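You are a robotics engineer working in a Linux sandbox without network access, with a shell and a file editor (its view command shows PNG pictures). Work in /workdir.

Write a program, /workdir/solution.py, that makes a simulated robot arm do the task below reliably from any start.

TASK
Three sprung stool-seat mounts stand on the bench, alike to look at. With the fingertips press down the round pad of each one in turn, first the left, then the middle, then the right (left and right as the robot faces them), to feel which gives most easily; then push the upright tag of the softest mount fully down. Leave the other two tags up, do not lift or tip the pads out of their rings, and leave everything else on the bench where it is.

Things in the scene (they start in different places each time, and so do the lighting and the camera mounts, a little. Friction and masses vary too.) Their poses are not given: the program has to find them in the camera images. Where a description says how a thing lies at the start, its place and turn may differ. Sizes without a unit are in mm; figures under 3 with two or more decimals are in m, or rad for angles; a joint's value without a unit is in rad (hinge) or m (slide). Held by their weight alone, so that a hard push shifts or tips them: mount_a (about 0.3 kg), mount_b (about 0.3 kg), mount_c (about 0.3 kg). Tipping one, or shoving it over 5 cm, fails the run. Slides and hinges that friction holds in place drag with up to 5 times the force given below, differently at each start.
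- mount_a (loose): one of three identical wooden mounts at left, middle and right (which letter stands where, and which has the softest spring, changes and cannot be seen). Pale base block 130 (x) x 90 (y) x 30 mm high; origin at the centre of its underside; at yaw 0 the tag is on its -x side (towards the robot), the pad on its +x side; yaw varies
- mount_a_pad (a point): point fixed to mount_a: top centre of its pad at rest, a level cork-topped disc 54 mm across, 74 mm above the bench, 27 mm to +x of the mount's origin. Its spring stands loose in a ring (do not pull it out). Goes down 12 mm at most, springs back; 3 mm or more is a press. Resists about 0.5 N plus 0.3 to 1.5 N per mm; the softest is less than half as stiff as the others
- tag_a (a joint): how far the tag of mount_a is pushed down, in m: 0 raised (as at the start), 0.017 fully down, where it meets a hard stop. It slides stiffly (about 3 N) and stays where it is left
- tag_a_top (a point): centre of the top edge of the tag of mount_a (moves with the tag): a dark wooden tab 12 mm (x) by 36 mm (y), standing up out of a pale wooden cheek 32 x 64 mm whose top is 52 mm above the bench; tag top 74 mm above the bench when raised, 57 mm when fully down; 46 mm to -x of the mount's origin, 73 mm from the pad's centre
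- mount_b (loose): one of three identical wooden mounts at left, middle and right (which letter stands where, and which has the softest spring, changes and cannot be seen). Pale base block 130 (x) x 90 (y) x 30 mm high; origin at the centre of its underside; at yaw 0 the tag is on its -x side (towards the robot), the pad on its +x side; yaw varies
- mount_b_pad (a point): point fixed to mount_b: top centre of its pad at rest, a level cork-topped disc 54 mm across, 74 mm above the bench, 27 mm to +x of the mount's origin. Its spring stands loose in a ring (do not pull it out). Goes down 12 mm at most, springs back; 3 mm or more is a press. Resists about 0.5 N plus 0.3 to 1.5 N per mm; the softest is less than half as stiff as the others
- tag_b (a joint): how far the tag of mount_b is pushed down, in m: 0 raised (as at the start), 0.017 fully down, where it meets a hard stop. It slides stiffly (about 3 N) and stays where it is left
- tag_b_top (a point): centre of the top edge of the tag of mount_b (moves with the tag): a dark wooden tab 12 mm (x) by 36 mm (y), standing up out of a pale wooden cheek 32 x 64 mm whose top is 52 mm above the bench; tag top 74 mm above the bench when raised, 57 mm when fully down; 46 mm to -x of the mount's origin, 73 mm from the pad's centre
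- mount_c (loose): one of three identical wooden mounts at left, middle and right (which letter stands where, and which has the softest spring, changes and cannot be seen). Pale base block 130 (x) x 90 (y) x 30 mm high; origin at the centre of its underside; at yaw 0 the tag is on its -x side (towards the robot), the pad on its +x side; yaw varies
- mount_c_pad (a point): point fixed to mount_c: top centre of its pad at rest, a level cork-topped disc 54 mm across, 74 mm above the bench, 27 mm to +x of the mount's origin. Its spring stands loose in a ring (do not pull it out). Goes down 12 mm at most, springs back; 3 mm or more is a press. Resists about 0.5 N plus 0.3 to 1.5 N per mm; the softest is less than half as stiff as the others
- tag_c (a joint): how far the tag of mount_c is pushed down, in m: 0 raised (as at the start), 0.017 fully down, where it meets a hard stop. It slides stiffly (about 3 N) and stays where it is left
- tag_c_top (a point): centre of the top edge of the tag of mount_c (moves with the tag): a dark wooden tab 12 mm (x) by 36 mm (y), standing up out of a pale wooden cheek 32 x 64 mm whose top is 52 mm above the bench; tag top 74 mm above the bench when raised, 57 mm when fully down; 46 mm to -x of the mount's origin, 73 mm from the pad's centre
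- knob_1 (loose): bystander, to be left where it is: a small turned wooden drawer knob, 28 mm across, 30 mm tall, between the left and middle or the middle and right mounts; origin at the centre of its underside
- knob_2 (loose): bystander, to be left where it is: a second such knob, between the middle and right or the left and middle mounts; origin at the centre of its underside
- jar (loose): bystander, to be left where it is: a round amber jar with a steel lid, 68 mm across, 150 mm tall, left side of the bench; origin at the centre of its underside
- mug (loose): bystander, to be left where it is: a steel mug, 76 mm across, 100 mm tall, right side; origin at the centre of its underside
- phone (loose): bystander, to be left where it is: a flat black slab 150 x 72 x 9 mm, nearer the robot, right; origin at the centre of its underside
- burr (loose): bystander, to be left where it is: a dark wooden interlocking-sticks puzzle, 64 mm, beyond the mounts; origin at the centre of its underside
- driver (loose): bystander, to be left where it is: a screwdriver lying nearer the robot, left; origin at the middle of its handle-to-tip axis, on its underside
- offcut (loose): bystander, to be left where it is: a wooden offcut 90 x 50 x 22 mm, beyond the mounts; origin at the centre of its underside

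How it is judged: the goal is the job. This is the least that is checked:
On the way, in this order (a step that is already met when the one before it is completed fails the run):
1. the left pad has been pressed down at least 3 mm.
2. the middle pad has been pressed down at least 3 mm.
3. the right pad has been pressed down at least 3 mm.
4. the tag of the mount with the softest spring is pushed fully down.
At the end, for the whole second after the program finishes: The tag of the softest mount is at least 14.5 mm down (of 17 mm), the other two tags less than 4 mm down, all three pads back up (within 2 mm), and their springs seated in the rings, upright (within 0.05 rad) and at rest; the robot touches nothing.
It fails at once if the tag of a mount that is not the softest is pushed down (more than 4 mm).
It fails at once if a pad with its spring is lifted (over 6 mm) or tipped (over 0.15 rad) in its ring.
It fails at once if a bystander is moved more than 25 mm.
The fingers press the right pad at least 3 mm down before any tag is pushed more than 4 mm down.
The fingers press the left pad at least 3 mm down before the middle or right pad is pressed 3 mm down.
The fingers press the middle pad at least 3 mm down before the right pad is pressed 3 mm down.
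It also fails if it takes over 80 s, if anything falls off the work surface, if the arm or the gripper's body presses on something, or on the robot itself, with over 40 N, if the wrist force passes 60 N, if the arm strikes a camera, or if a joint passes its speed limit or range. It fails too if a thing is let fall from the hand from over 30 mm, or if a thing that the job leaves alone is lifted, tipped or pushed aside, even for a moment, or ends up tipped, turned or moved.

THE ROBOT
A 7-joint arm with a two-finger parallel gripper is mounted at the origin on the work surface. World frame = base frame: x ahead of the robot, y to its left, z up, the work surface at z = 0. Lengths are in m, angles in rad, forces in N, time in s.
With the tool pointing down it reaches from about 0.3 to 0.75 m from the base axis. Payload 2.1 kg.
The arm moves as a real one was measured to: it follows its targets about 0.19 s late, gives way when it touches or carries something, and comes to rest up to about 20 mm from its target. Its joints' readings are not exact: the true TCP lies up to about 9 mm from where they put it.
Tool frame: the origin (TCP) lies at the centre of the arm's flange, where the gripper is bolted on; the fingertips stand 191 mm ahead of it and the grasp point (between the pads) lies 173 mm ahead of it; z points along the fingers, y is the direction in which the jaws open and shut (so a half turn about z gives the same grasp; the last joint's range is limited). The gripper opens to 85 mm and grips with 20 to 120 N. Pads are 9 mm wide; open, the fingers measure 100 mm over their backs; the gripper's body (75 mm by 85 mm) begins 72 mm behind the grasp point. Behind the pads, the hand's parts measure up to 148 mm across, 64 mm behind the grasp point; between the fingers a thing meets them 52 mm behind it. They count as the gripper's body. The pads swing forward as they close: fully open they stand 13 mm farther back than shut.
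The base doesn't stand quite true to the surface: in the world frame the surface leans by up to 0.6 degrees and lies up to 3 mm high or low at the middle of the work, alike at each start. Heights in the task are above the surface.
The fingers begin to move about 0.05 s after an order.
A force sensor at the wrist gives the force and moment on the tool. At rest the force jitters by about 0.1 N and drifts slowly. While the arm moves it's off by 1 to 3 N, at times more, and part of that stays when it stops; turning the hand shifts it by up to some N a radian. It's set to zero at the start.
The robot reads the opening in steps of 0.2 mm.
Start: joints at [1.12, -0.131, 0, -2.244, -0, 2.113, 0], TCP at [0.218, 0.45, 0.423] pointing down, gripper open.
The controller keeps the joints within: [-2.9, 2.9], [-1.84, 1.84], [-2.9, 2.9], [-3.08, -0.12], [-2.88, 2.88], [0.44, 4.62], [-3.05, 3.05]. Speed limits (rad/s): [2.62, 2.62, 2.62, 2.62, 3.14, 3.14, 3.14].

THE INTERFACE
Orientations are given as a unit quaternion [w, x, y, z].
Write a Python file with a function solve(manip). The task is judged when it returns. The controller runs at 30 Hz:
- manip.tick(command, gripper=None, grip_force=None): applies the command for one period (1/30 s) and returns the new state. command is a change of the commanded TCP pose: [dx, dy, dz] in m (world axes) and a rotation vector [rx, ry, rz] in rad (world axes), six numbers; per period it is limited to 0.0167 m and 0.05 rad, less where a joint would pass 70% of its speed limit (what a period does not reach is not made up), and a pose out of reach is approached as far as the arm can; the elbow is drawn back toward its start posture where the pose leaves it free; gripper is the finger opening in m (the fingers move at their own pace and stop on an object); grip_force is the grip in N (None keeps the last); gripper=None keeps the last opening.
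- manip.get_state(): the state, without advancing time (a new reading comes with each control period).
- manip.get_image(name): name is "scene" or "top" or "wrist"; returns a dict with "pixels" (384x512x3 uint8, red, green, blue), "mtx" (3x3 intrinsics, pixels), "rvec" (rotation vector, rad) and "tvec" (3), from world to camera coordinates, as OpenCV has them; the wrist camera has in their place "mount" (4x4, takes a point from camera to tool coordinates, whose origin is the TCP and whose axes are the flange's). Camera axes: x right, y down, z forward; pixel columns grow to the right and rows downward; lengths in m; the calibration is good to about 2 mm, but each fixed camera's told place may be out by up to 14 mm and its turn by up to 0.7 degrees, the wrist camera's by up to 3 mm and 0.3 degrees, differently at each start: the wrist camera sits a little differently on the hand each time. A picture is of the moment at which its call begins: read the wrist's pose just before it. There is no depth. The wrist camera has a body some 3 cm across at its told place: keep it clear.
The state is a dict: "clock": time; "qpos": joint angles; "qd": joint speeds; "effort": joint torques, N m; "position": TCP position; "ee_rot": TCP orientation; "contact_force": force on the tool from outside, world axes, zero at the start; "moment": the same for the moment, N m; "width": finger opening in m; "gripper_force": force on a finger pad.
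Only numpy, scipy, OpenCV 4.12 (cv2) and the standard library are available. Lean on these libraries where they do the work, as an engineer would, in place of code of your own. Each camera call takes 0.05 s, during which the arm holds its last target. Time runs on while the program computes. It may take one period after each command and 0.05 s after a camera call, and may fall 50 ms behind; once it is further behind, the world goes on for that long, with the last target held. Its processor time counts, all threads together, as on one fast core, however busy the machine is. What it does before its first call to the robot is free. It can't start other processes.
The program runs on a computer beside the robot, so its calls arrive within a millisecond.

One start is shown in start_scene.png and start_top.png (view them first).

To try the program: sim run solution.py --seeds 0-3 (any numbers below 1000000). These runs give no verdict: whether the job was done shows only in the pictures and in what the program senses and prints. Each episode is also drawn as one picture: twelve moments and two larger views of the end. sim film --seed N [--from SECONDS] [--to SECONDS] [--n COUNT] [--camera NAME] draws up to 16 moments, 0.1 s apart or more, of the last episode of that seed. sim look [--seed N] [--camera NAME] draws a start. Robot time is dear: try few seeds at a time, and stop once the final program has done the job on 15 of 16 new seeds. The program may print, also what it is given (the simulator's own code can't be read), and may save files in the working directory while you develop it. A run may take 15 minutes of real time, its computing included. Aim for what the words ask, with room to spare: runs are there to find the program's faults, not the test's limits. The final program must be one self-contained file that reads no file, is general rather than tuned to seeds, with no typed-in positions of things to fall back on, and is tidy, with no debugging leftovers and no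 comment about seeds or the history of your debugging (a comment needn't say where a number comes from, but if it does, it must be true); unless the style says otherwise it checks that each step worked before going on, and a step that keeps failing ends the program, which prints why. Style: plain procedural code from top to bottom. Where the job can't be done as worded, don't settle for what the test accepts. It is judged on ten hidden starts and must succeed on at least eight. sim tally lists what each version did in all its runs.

View /workdir/start_scene.png

View /workdir/start_top.png

```bash
cd /workdir; ls -la; sim --help; sim run --help; sim look --help; sim film --help; nproc
```

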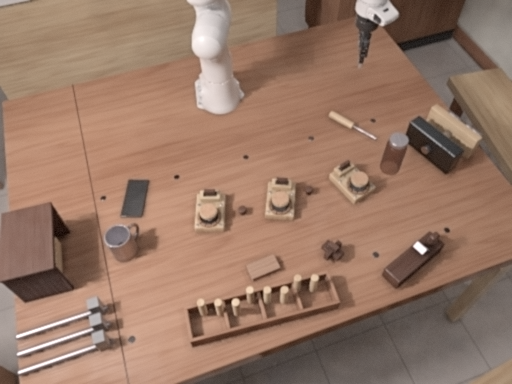

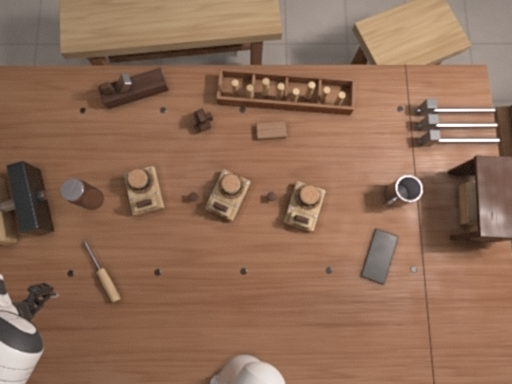

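```text
total 508
drwxr-xr-x  3 agent agent   4096 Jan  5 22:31 .
drwxr-xr-x 23 root  root    4096 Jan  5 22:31 ..
drwxr-xr-x  2 agent agent   4096 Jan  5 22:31 pics
-rw-r--r--  1 agent agent 255436 Jan  1  1970 start_scene.png
-rw-r--r--  1 agent agent 247098 Jan  1  1970 start_top.png
usage: sim [-h] {run,look,film,tally} ...

positional arguments:
  {run,look,film,tally}

options:
  -h, --help            show this help message and exit
usage: sim run [-h] [--seeds SEEDS] [--film] program

positional arguments:
  program

options:
  -h, --help     show this help message and exit
  --seeds SEEDS
  --film
usage: sim look [-h] [--seed SEED] [--camera CAMERA]

options:
  -h, --help       show this help message and exit
  --seed SEED
  --camera CAMERA
usage: sim film [-h] [--seed SEED] [--from START] [--to STOP] [--n N]
                [--camera CAMERA]

options:
  -h, --help       show this help message and exit
  --seed SEED
  --from START
  --to STOP
  --n N
  --camera CAMERA
4
```

```bash
cd /workdir; for s in 1 2 3; do sim look --seed $s --camera top; done; sim look --seed 0 --camera wrist; ls pics; sim tally
cat > probe0.py <<'E'
import numpy as np, cv2, pickle
def solve(manip):
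    np.set_printoptions(precision=4,suppress=True)
    s=manip.get_state(); print(s)
    d={}
    for n in ['top','scene','wrist']:
        im=manip.get_image(n); d[n]=im
        print(n,{k:v for k,v in im.items() if k!='pixels'})
    pickle.dump((s,d),open('p0.pkl','wb'))
E
sim run probe0.py --seeds 0
```

```text
picture: /workdir/pics/look_1.png
picture: /workdir/pics/look_2.png
picture: /workdir/pics/look_3.png
picture: /workdir/pics/look_4.png
look_1.png
look_2.png
look_3.png
look_4.png
no runs yet
seed 0: ran (1.45 s)
  peaks (forces smoothed over 0.04 s; joint_speed as a share of its limit): {'wrist_N': 0.03, 'joint_speed': 0.0}
  printed:
    {'clock': 0.0, 'qpos': array([ 1.12  , -0.1283,  0.0001, -2.2448, -0.    ,  2.1126,  0.0001]), 'qd': array([-0.0009, -0.0005, -0.0005,  0.0001,  0.0005,  0.0016,  0.0003]), 'effort': array([ -0.0018, -26.6639,  -0.1173,  23.5863,   0.6876,   2.5223,
            -0.016 ]), 'position': array([0.2178, 0.4501, 0.4208]), 'ee_rot': array([ 0.001 ,  0.8473,  0.5312, -0.0016]), 'contact_force': array([0., 0., 0.]), 'moment': array([-0.0019, -0.0012, -0.0029]), 'gripper_force': 0.0, 'width': 0.085466}
    top {'mtx': array([[403.7289,   0.    , 254.6869],
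           [  0.    , 403.7289, 190.2761],
           [  0.    ,   0.    ,   1.    ]]), 'rvec': array([ 2.0868, -2.1519,  0.2244]), 'tvec': array([-0.0197,  0.5283,  1.1109])}
    scene {'mtx': array([[468.0799,   0.    , 264.5758],
           [  0.    , 468.0799, 192.2654],
           [  0.    ,   0.    ,   1.    ]]), 'rvec': array([ 2.1332,  1.5338, -0.4666]), 'tvec': array([-0.1456, -0.3557,  1.8207])}
    wrist {'mtx': array([[427.9711,   0.    , 263.0789],
           [  0.    , 427.9711, 193.2001],
           [  0.    ,   0.    ,   1.    ]]), 'mount': array([[ 0.0008,  0.9574,  0.2887, -0.0835],
           [-1.    ,  0.0009, -0.0001,  0.0084],
           [-0.0004, -0.2887,  0.9574,  0.0189],
           [ 0.    ,  0.    ,  0.    ,  1.    ]])}
1 run
```

```bash
cd /workdir; python3 -c "
import cv2,numpy as np
a=[cv2.imread(f'pics/look_{i}.png') for i in (1,2,3,4)]
print([x.shape for x in a])
cv2.imwrite('m.png',np.vstack([np.hstack(a[:2]),np.hstack(a[2:])]))
t=cv2.imread('start_top.png');cv2.imwrite('z.png',cv2.resize(t[140:260,100:350],None,fx=5,fy=5,interpolation=cv2.INTER_CUBIC))
"; ls pics; python3 -c "import matplotlib"
```

View /workdir/m.png

View /workdir/z.png

```text
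[(384, 512, 3), (384, 512, 3), (384, 512, 3), (384, 512, 3)]
look_1.png
look_2.png
look_3.png
look_4.png
Traceback (most recent call last):
  File "<string>", line 1, in <module>
    import matplotlib
ModuleNotFoundError: No module named 'matplotlib'
```

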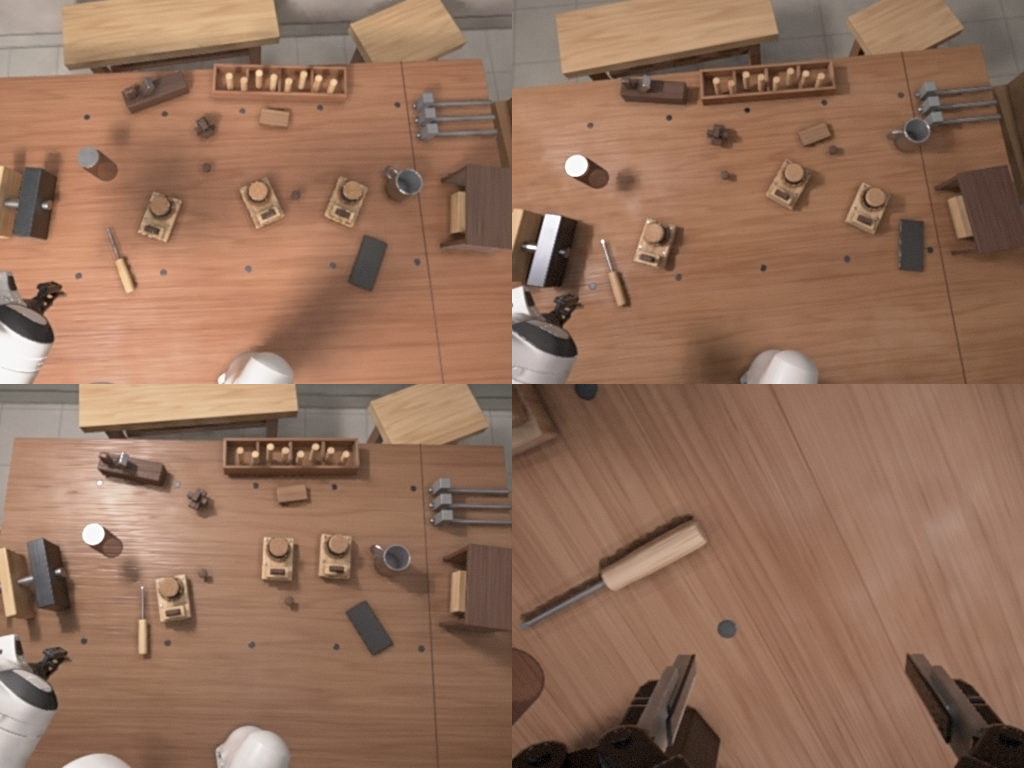

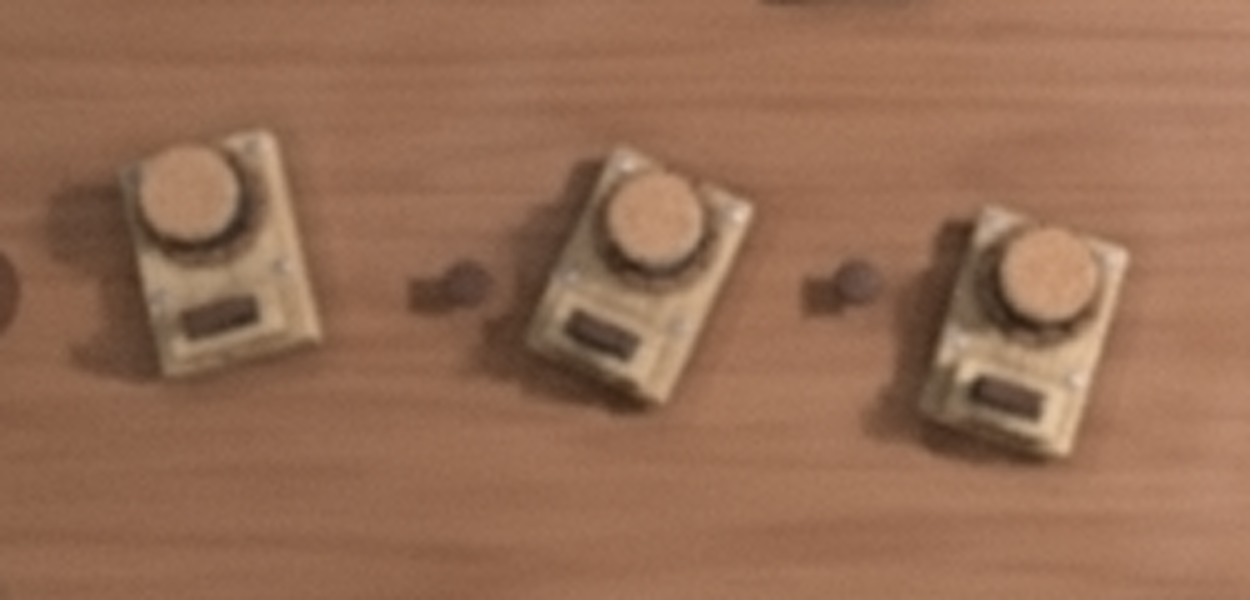

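```bash
cd /workdir; mkdir -p tops; cp start_top.png tops/s.png; for i in 1 2 3; do cp pics/look_$i.png tops/$i.png; done; for s in 4 5 6 7 8 9 10 11; do p=$(sim look --seed $s --camera top | awk '{print $2}'); cp $p tops/$s.png; done
cat > v.py <<'E'
import cv2,numpy as np,glob
rows=[]
for f in sorted(glob.glob('tops/*.png')):
    a=cv2.imread(f)[90:290,30:480]
    b,g,r=cv2.split(cv2.GaussianBlur(a.astype(np.float32),(0,0),1)+1)
    y=np.log(g*g/(r*b))
    y2=(g-b)/np.maximum(r-b,15)
    rows.append(np.hstack([a,cv2.cvtColor(np.clip((y+0.2)*600,0,255).astype(np.uint8),8)]))
cv2.imwrite('m.png',np.hstack([np.vstack(rows[:6]),np.vstack(rows[6:])]))
E
python3 v.py
```

View /workdir/m.png

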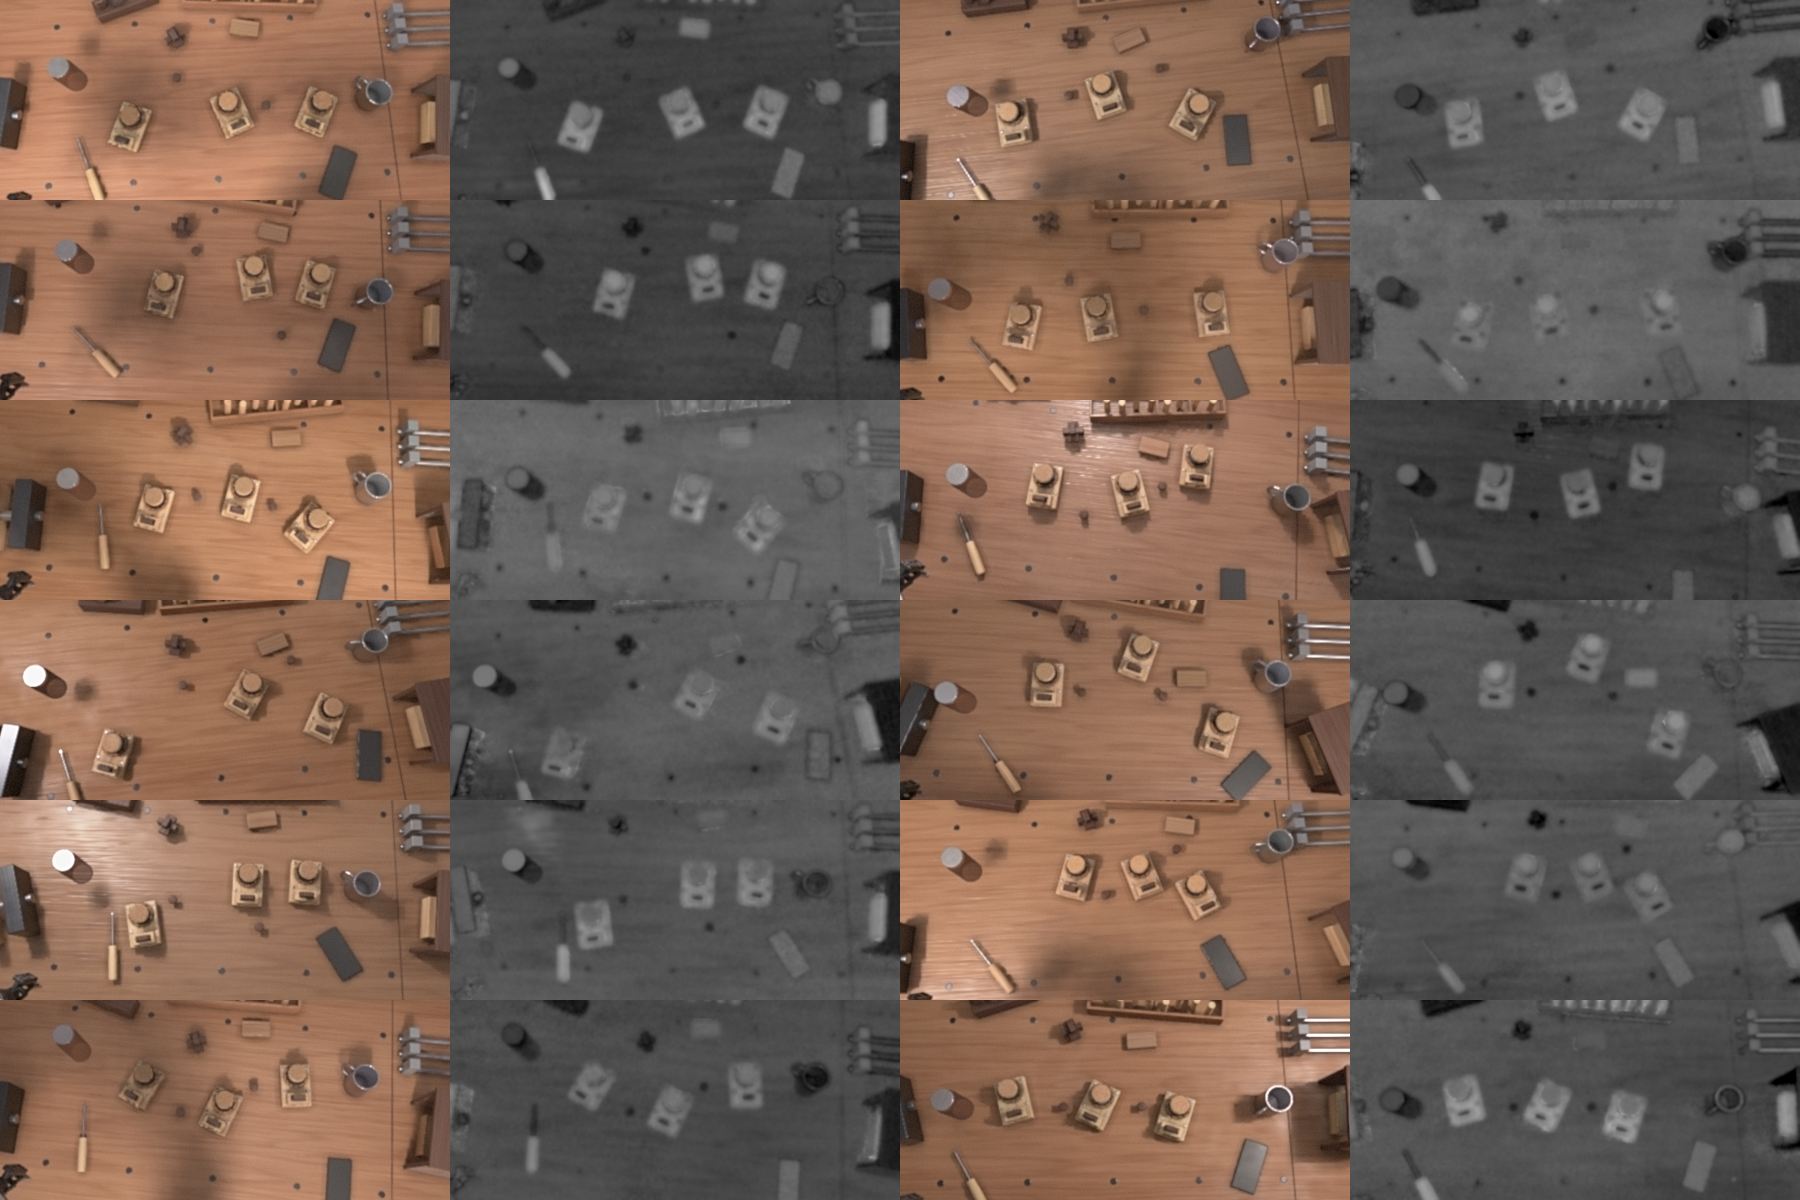

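```bash
cd /workdir; cat > lib.py <<'E'
import cv2
import numpy as np
from scipy.spatial.transform import Rotation
cv2.setNumThreads(1)
TOP_Z=0.074; PAD_RADIUS=0.027; PAD_TO_TAG=0.073; TIP=0.191
def fixed_camera(image):
    return image["mtx"] @ np.c_[cv2.Rodrigues(np.asarray(image["rvec"],float))[0], image["tvec"]]
def plan_view(pixels,P,corner,shape,cell,z):
    H=P@np.array([[0,cell,corner[0]],[cell,0,corner[1]],[0,0,z],[0,0,1]])
    return cv2.warpPerspective(pixels,H,shape[::-1],flags=cv2.INTER_LINEAR|cv2.WARP_INVERSE_MAP,borderMode=cv2.BORDER_REPLICATE)
def contrast(view,light,dark):
    k=[m.astype(np.float32)/m.sum() for m in (light,dark)]
    k=[a.astype(np.float32) for a in k]
    both=(k[0]+k[1])/2
    step=cv2.filter2D(view,-1,(k[0]-k[1])/2)
    var=cv2.filter2D(view*view,-1,both)-cv2.filter2D(view,-1,both)**2
    return step/np.sqrt(np.maximum(var,0)+0.05**2)
def find_mounts(image,n=3):
    cell=0.0025; corner=np.array([0.25,-0.55]); shape=(240,440)
    grey=np.log(image["pixels"][:,:,:2].mean(2,dtype=np.float32)+5)
    view=plan_view(grey,fixed_camera(image),corner,shape,cell,TOP_Z)
    x,y=np.mgrid[-14:15,-14:15]*cell
    r=np.hypot(x,y)
    pad=contrast(view,r<0.025,(r>0.028)&(r<0.033))
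    yaws=np.radians(np.arange(-80,81,8)); sc=[]
    for yaw in yaws:
        c,s=np.cos(yaw),np.sin(yaw)
        u,v=abs(c*x+s*y),abs(c*y-s*x)
        tag=contrast(view,(u<0.016)&(v<0.030)&((u>0.009)|(v>0.022)),(u<0.006)&(v<0.018))
        tag=cv2.dilate(tag,np.ones((5,5),np.uint8))
        tag=cv2.warpAffine(tag,np.float32([[1,0,s*PAD_TO_TAG/cell],[0,1,c*PAD_TO_TAG/cell]]),shape[::-1])
        sc.append(np.maximum(tag,0)*np.maximum(pad,0))
    sc=np.array(sc); best=sc.max(0); out=[]
    for _ in range(n):
        i,j=np.unravel_index(best.argmax(),shape)
        out.append((corner+cell*np.array([i,j]),yaws[sc[:,i,j].argmax()],best[i,j]))
        cv2.circle(best,(int(j),int(i)),int(0.08/cell),0,-1)
    return out
E
cat > v.py <<'E'
from lib import *
import glob,pickle,time
s,d=pickle.load(open('p0.pkl','rb'))
for f in sorted(glob.glob('tops/*.png')):
    im=dict(d['top']); im['pixels']=cv2.imread(f)[:,:,::-1]
    t=time.time();o=find_mounts(im,5)
    print(f,round(time.time()-t,2),' '.join('(%.3f %.3f %d %.2f)'%(*p,np.degrees(y),s) for p,y,s in o))
E
python3 v.py
```

```text
tops/1.png 0.31 (0.522 -0.045 24 0.82) (0.518 -0.312 -24 0.73) (0.492 0.235 -16 0.61) (0.848 -0.273 -80 0.39) (0.745 -0.080 80 0.34)
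tops/10.png 0.29 (0.625 -0.123 8 0.83) (0.598 -0.318 -24 0.77) (0.585 0.137 -8 0.76) (0.848 -0.208 64 0.41) (0.730 -0.165 80 0.38)
tops/11.png 0.28 (0.542 0.165 -16 0.72) (0.565 -0.090 -16 0.69) (0.465 -0.295 -48 0.59) (0.812 -0.050 80 0.40) (0.838 -0.315 80 0.37)
tops/2.png 0.28 (0.495 -0.343 -24 0.72) (0.575 -0.115 -32 0.69) (0.415 0.282 -16 0.45) (0.695 -0.198 32 0.37) (0.310 0.435 80 0.32)
tops/3.png 0.28 (0.603 -0.105 -8 0.56) (0.607 -0.278 -8 0.50) (0.848 0.290 64 0.44) (0.495 0.208 8 0.37) (0.480 0.547 56 0.36)
tops/4.png 0.27 (0.528 -0.035 -24 0.70) (0.598 -0.245 0 0.61) (0.610 0.195 -32 0.50) (0.848 -0.188 72 0.47) (0.630 -0.493 -48 0.30)
tops/5.png 0.27 (0.510 -0.248 -32 0.76) (0.578 0.030 16 0.74) (0.502 0.300 16 0.71) (0.782 -0.473 -24 0.30) (0.547 0.432 64 0.30)
tops/6.png 0.27 (0.510 0.045 8 0.65) (0.512 -0.283 8 0.58) (0.492 0.257 -8 0.54) (0.848 -0.130 64 0.38) (0.848 -0.275 56 0.38)
tops/7.png 0.28 (0.585 -0.045 8 0.50) (0.660 -0.258 -8 0.48) (0.613 0.195 -8 0.41) (0.848 -0.133 -80 0.34) (0.595 -0.210 -56 0.31)
tops/8.png 0.27 (0.615 0.190 -8 0.81) (0.690 -0.093 -24 0.71) (0.455 -0.320 -24 0.59) (0.595 -0.533 -80 0.39) (0.848 -0.213 48 0.37)
tops/9.png 0.28 (0.570 -0.243 24 0.82) (0.633 -0.080 24 0.78) (0.635 0.102 -16 0.61) (0.748 -0.185 80 0.52) (0.848 -0.340 -80 0.43)
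tops/s.png 0.29 (0.570 0.297 16 0.76) (0.547 0.030 -24 0.68) (0.508 -0.190 -24 0.58) (0.848 -0.042 0 0.47) (0.705 -0.108 -80 0.47)
```

```bash
cd /workdir; cat >> lib.py <<'E'
def outline_match(gx,gy,mask):
    m=cv2.GaussianBlur(mask.astype(np.float32),(0,0),0.6)
    kx,ky=np.gradient(m); n=np.hypot(kx,ky).sum()
    return (cv2.filter2D(gx,-1,kx)+cv2.filter2D(gy,-1,ky))/n
def find_mounts(image,n=3):
    cell=0.0025; corner=np.array([0.25,-0.55]); shape=(240,440)
    grey=np.log(image["pixels"][:,:,:2].mean(2,dtype=np.float32)+5)
    view=plan_view(grey,fixed_camera(image),corner,shape,cell,TOP_Z)
    gx,gy=np.gradient(view); mag=np.sqrt(gx**2+gy**2+0.05**2); gx/=mag; gy/=mag
    x,y=np.mgrid[-14:15,-14:15]*cell
    r=np.hypot(x,y)
    pad=outline_match(gx,gy,np.clip((PAD_RADIUS-r)/cell+.5,0,1))
    yaws=np.radians(np.arange(-64,65,8)); sc=[]
    for yaw in yaws:
        c,s=np.cos(yaw),np.sin(yaw)
        u,v=abs(c*x+s*y),abs(c*y-s*x)
        tag=contrast(view,(u<0.016)&(v<0.030)&((u>0.009)|(v>0.022)),(u<0.006)&(v<0.018))
        tag=cv2.dilate(tag,np.ones((5,5),np.uint8))
        tag=cv2.warpAffine(tag,np.float32([[1,0,s*PAD_TO_TAG/cell],[0,1,c*PAD_TO_TAG/cell]]),shape[::-1])
        sc.append(np.maximum(tag,0)*np.maximum(pad,0))
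    sc=np.array(sc); best=sc.max(0); out=[]
    for _ in range(n):
        i,j=np.unravel_index(best.argmax(),shape)
        out.append((corner+cell*np.array([i,j]),yaws[sc[:,i,j].argmax()],best[i,j]))
        cv2.circle(best,(int(j),int(i)),int(0.08/cell),0,-1)
    return out
E
python3 v.py
```

```text
tops/1.png 0.23 (0.522 -0.045 24 0.74) (0.518 -0.312 -24 0.69) (0.488 0.232 -16 0.55) (0.770 0.032 -48 0.22) (0.633 0.435 56 0.20)
tops/10.png 0.21 (0.625 -0.123 8 0.79) (0.598 -0.315 -24 0.75) (0.583 0.135 -16 0.69) (0.680 0.415 56 0.23) (0.728 -0.170 -8 0.23)
tops/11.png 0.22 (0.542 0.165 -16 0.68) (0.565 -0.090 -16 0.62) (0.465 -0.295 -48 0.58) (0.600 0.410 -8 0.30) (0.815 -0.045 -8 0.27)
tops/2.png 0.22 (0.495 -0.340 -24 0.75) (0.573 -0.115 -32 0.73) (0.417 0.285 -16 0.39) (0.695 -0.195 32 0.28) (0.607 0.495 56 0.26)
tops/3.png 0.22 (0.603 -0.105 -8 0.58) (0.607 -0.278 -8 0.52) (0.495 0.208 8 0.34) (0.792 -0.168 -24 0.26) (0.650 0.420 48 0.24)
tops/4.png 0.22 (0.528 -0.035 -24 0.58) (0.598 -0.245 0 0.56) (0.610 0.195 -32 0.44) (0.405 -0.528 16 0.28) (0.607 -0.493 -56 0.24)
tops/5.png 0.22 (0.575 0.030 16 0.76) (0.502 0.292 8 0.73) (0.510 -0.245 -32 0.71) (0.547 0.435 64 0.27) (0.782 -0.473 -24 0.25)
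tops/6.png 0.22 (0.510 0.045 8 0.56) (0.512 -0.285 8 0.51) (0.492 0.257 -8 0.48) (0.570 0.480 -64 0.26) (0.843 -0.273 64 0.25)
tops/7.png 0.21 (0.580 -0.045 16 0.59) (0.657 -0.258 -8 0.50) (0.613 0.198 -8 0.42) (0.805 -0.025 -56 0.31) (0.585 -0.218 -64 0.28)
tops/8.png 0.22 (0.615 0.190 -8 0.80) (0.688 -0.090 -24 0.70) (0.455 -0.315 -24 0.57) (0.557 0.465 -48 0.28) (0.647 -0.468 8 0.23)
tops/9.png 0.22 (0.568 -0.243 24 0.80) (0.630 -0.080 24 0.78) (0.635 0.102 -16 0.60) (0.742 -0.223 -24 0.34) (0.660 0.450 56 0.29)
tops/s.png 0.22 (0.570 0.297 16 0.78) (0.545 0.032 -24 0.70) (0.508 -0.190 -24 0.64) (0.835 -0.175 -8 0.40) (0.812 -0.278 24 0.37)
```

```bash
cd /workdir; cat >> lib.py <<'E'
def contrast(view,light,dark,noise):
    light,dark=(np.float32(m/m.sum()) for m in (light,dark))
    both=(light+dark)/2
    var=cv2.filter2D(view*view,-1,both)-cv2.filter2D(view,-1,both)**2
    return cv2.filter2D(view,-1,(light-dark)/2)/np.sqrt(np.maximum(var,0)+noise**2)
def find_mounts(image,n=3):
    cell=0.0025; corner=np.array([0.25,-0.55]); shape=(240,440)
    r_,g_,b_=cv2.split(np.log(image["pixels"].astype(np.float32)+5))
    P=fixed_camera(image)
    view=plan_view((r_+g_)/2,P,corner,shape,cell,TOP_Z)
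    yel=plan_view(cv2.GaussianBlur(2*g_-r_-b_,(0,0),1),P,corner,shape,cell,0.03)
    gx,gy=np.gradient(view); mag=np.sqrt(gx**2+gy**2+0.05**2); gx/=mag; gy/=mag
    x,y=np.mgrid[-14:15,-14:15]*cell
    r=np.hypot(x,y)
    pad=outline_match(gx,gy,np.clip((PAD_RADIUS-r)/cell+.5,0,1))
    x,y=np.mgrid[-50:51,-50:51]*cell
    yaws=np.radians(np.arange(-64,65,8)); sc=[]
    for yaw in yaws:
        c,s=np.cos(yaw),np.sin(yaw)
        u,v=abs(c*x+s*y+PAD_TO_TAG),abs(c*y-s*x)
        tag=contrast(view,(u<0.016)&(v<0.030)&((u>0.009)|(v>0.022)),(u<0.006)&(v<0.018),0.05)
        tag=cv2.dilate(tag,np.ones((3,3),np.uint8))
        u=abs(c*x+s*y+0.027)
        d=np.maximum(u-0.065,v-0.045)
        base=contrast(yel,(d<0)&(d>-0.012),(d>0.002)&(d<0.014),0.01)
        base=cv2.dilate(base,np.ones((3,3),np.uint8))
        sc.append(np.maximum(tag,0)*np.maximum(pad,0)*np.maximum(base,0))
    sc=np.array(sc); best=sc.max(0); out=[]
    for _ in range(n):
        i,j=np.unravel_index(best.argmax(),shape)
        out.append((corner+cell*np.array([i,j]),yaws[sc[:,i,j].argmax()],best[i,j]))
        cv2.circle(best,(int(j),int(i)),int(0.08/cell),0,-1)
    return out
E
python3 v.py
```

```text
tops/1.png 0.36 (0.522 -0.045 24 0.63) (0.518 -0.312 -24 0.59) (0.488 0.232 -16 0.44) (0.745 -0.080 64 0.04) (0.585 -0.453 24 0.03)
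tops/10.png 0.36 (0.625 -0.123 8 0.67) (0.598 -0.315 -24 0.61) (0.583 0.135 -16 0.58) (0.823 -0.208 -8 0.05) (0.405 0.270 -48 0.04)
tops/11.png 0.35 (0.542 0.165 -16 0.43) (0.565 -0.090 -16 0.43) (0.465 -0.295 -48 0.35) (0.708 -0.240 -64 0.04) (0.840 -0.355 0 0.04)
tops/2.png 0.36 (0.495 -0.340 -24 0.52) (0.573 -0.115 -32 0.49) (0.412 0.280 -16 0.26) (0.695 -0.195 32 0.05) (0.830 -0.543 0 0.04)
tops/3.png 0.37 (0.603 -0.105 -8 0.42) (0.605 -0.278 -8 0.36) (0.495 0.208 8 0.27) (0.770 -0.168 0 0.04) (0.383 0.265 0 0.03)
tops/4.png 0.37 (0.528 -0.035 -24 0.45) (0.598 -0.245 0 0.44) (0.610 0.195 -32 0.34) (0.735 -0.148 -8 0.04) (0.677 -0.528 16 0.04)
tops/5.png 0.35 (0.575 0.030 16 0.61) (0.502 0.292 8 0.59) (0.510 -0.245 -32 0.56) (0.268 0.405 48 0.05) (0.285 0.307 -64 0.04)
tops/6.png 0.36 (0.492 0.257 -8 0.21) (0.510 0.045 8 0.21) (0.512 -0.283 8 0.19) (0.367 0.280 -40 0.04) (0.805 -0.540 8 0.03)
tops/7.png 0.36 (0.580 -0.045 8 0.48) (0.657 -0.258 -8 0.41) (0.610 0.195 -8 0.34) (0.400 0.375 16 0.06) (0.835 -0.290 0 0.06)
tops/8.png 0.36 (0.615 0.190 0 0.57) (0.688 -0.090 -24 0.52) (0.455 -0.315 -24 0.40) (0.833 -0.233 16 0.04) (0.393 -0.548 -16 0.04)
tops/9.png 0.35 (0.568 -0.243 24 0.55) (0.630 -0.080 16 0.54) (0.635 0.102 -16 0.39) (0.353 0.270 -56 0.05) (0.742 -0.220 -16 0.05)
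tops/s.png 0.34 (0.568 0.297 16 0.59) (0.545 0.032 -24 0.53) (0.508 -0.190 -24 0.49) (0.840 -0.165 -8 0.05) (0.833 -0.280 -8 0.05)
```

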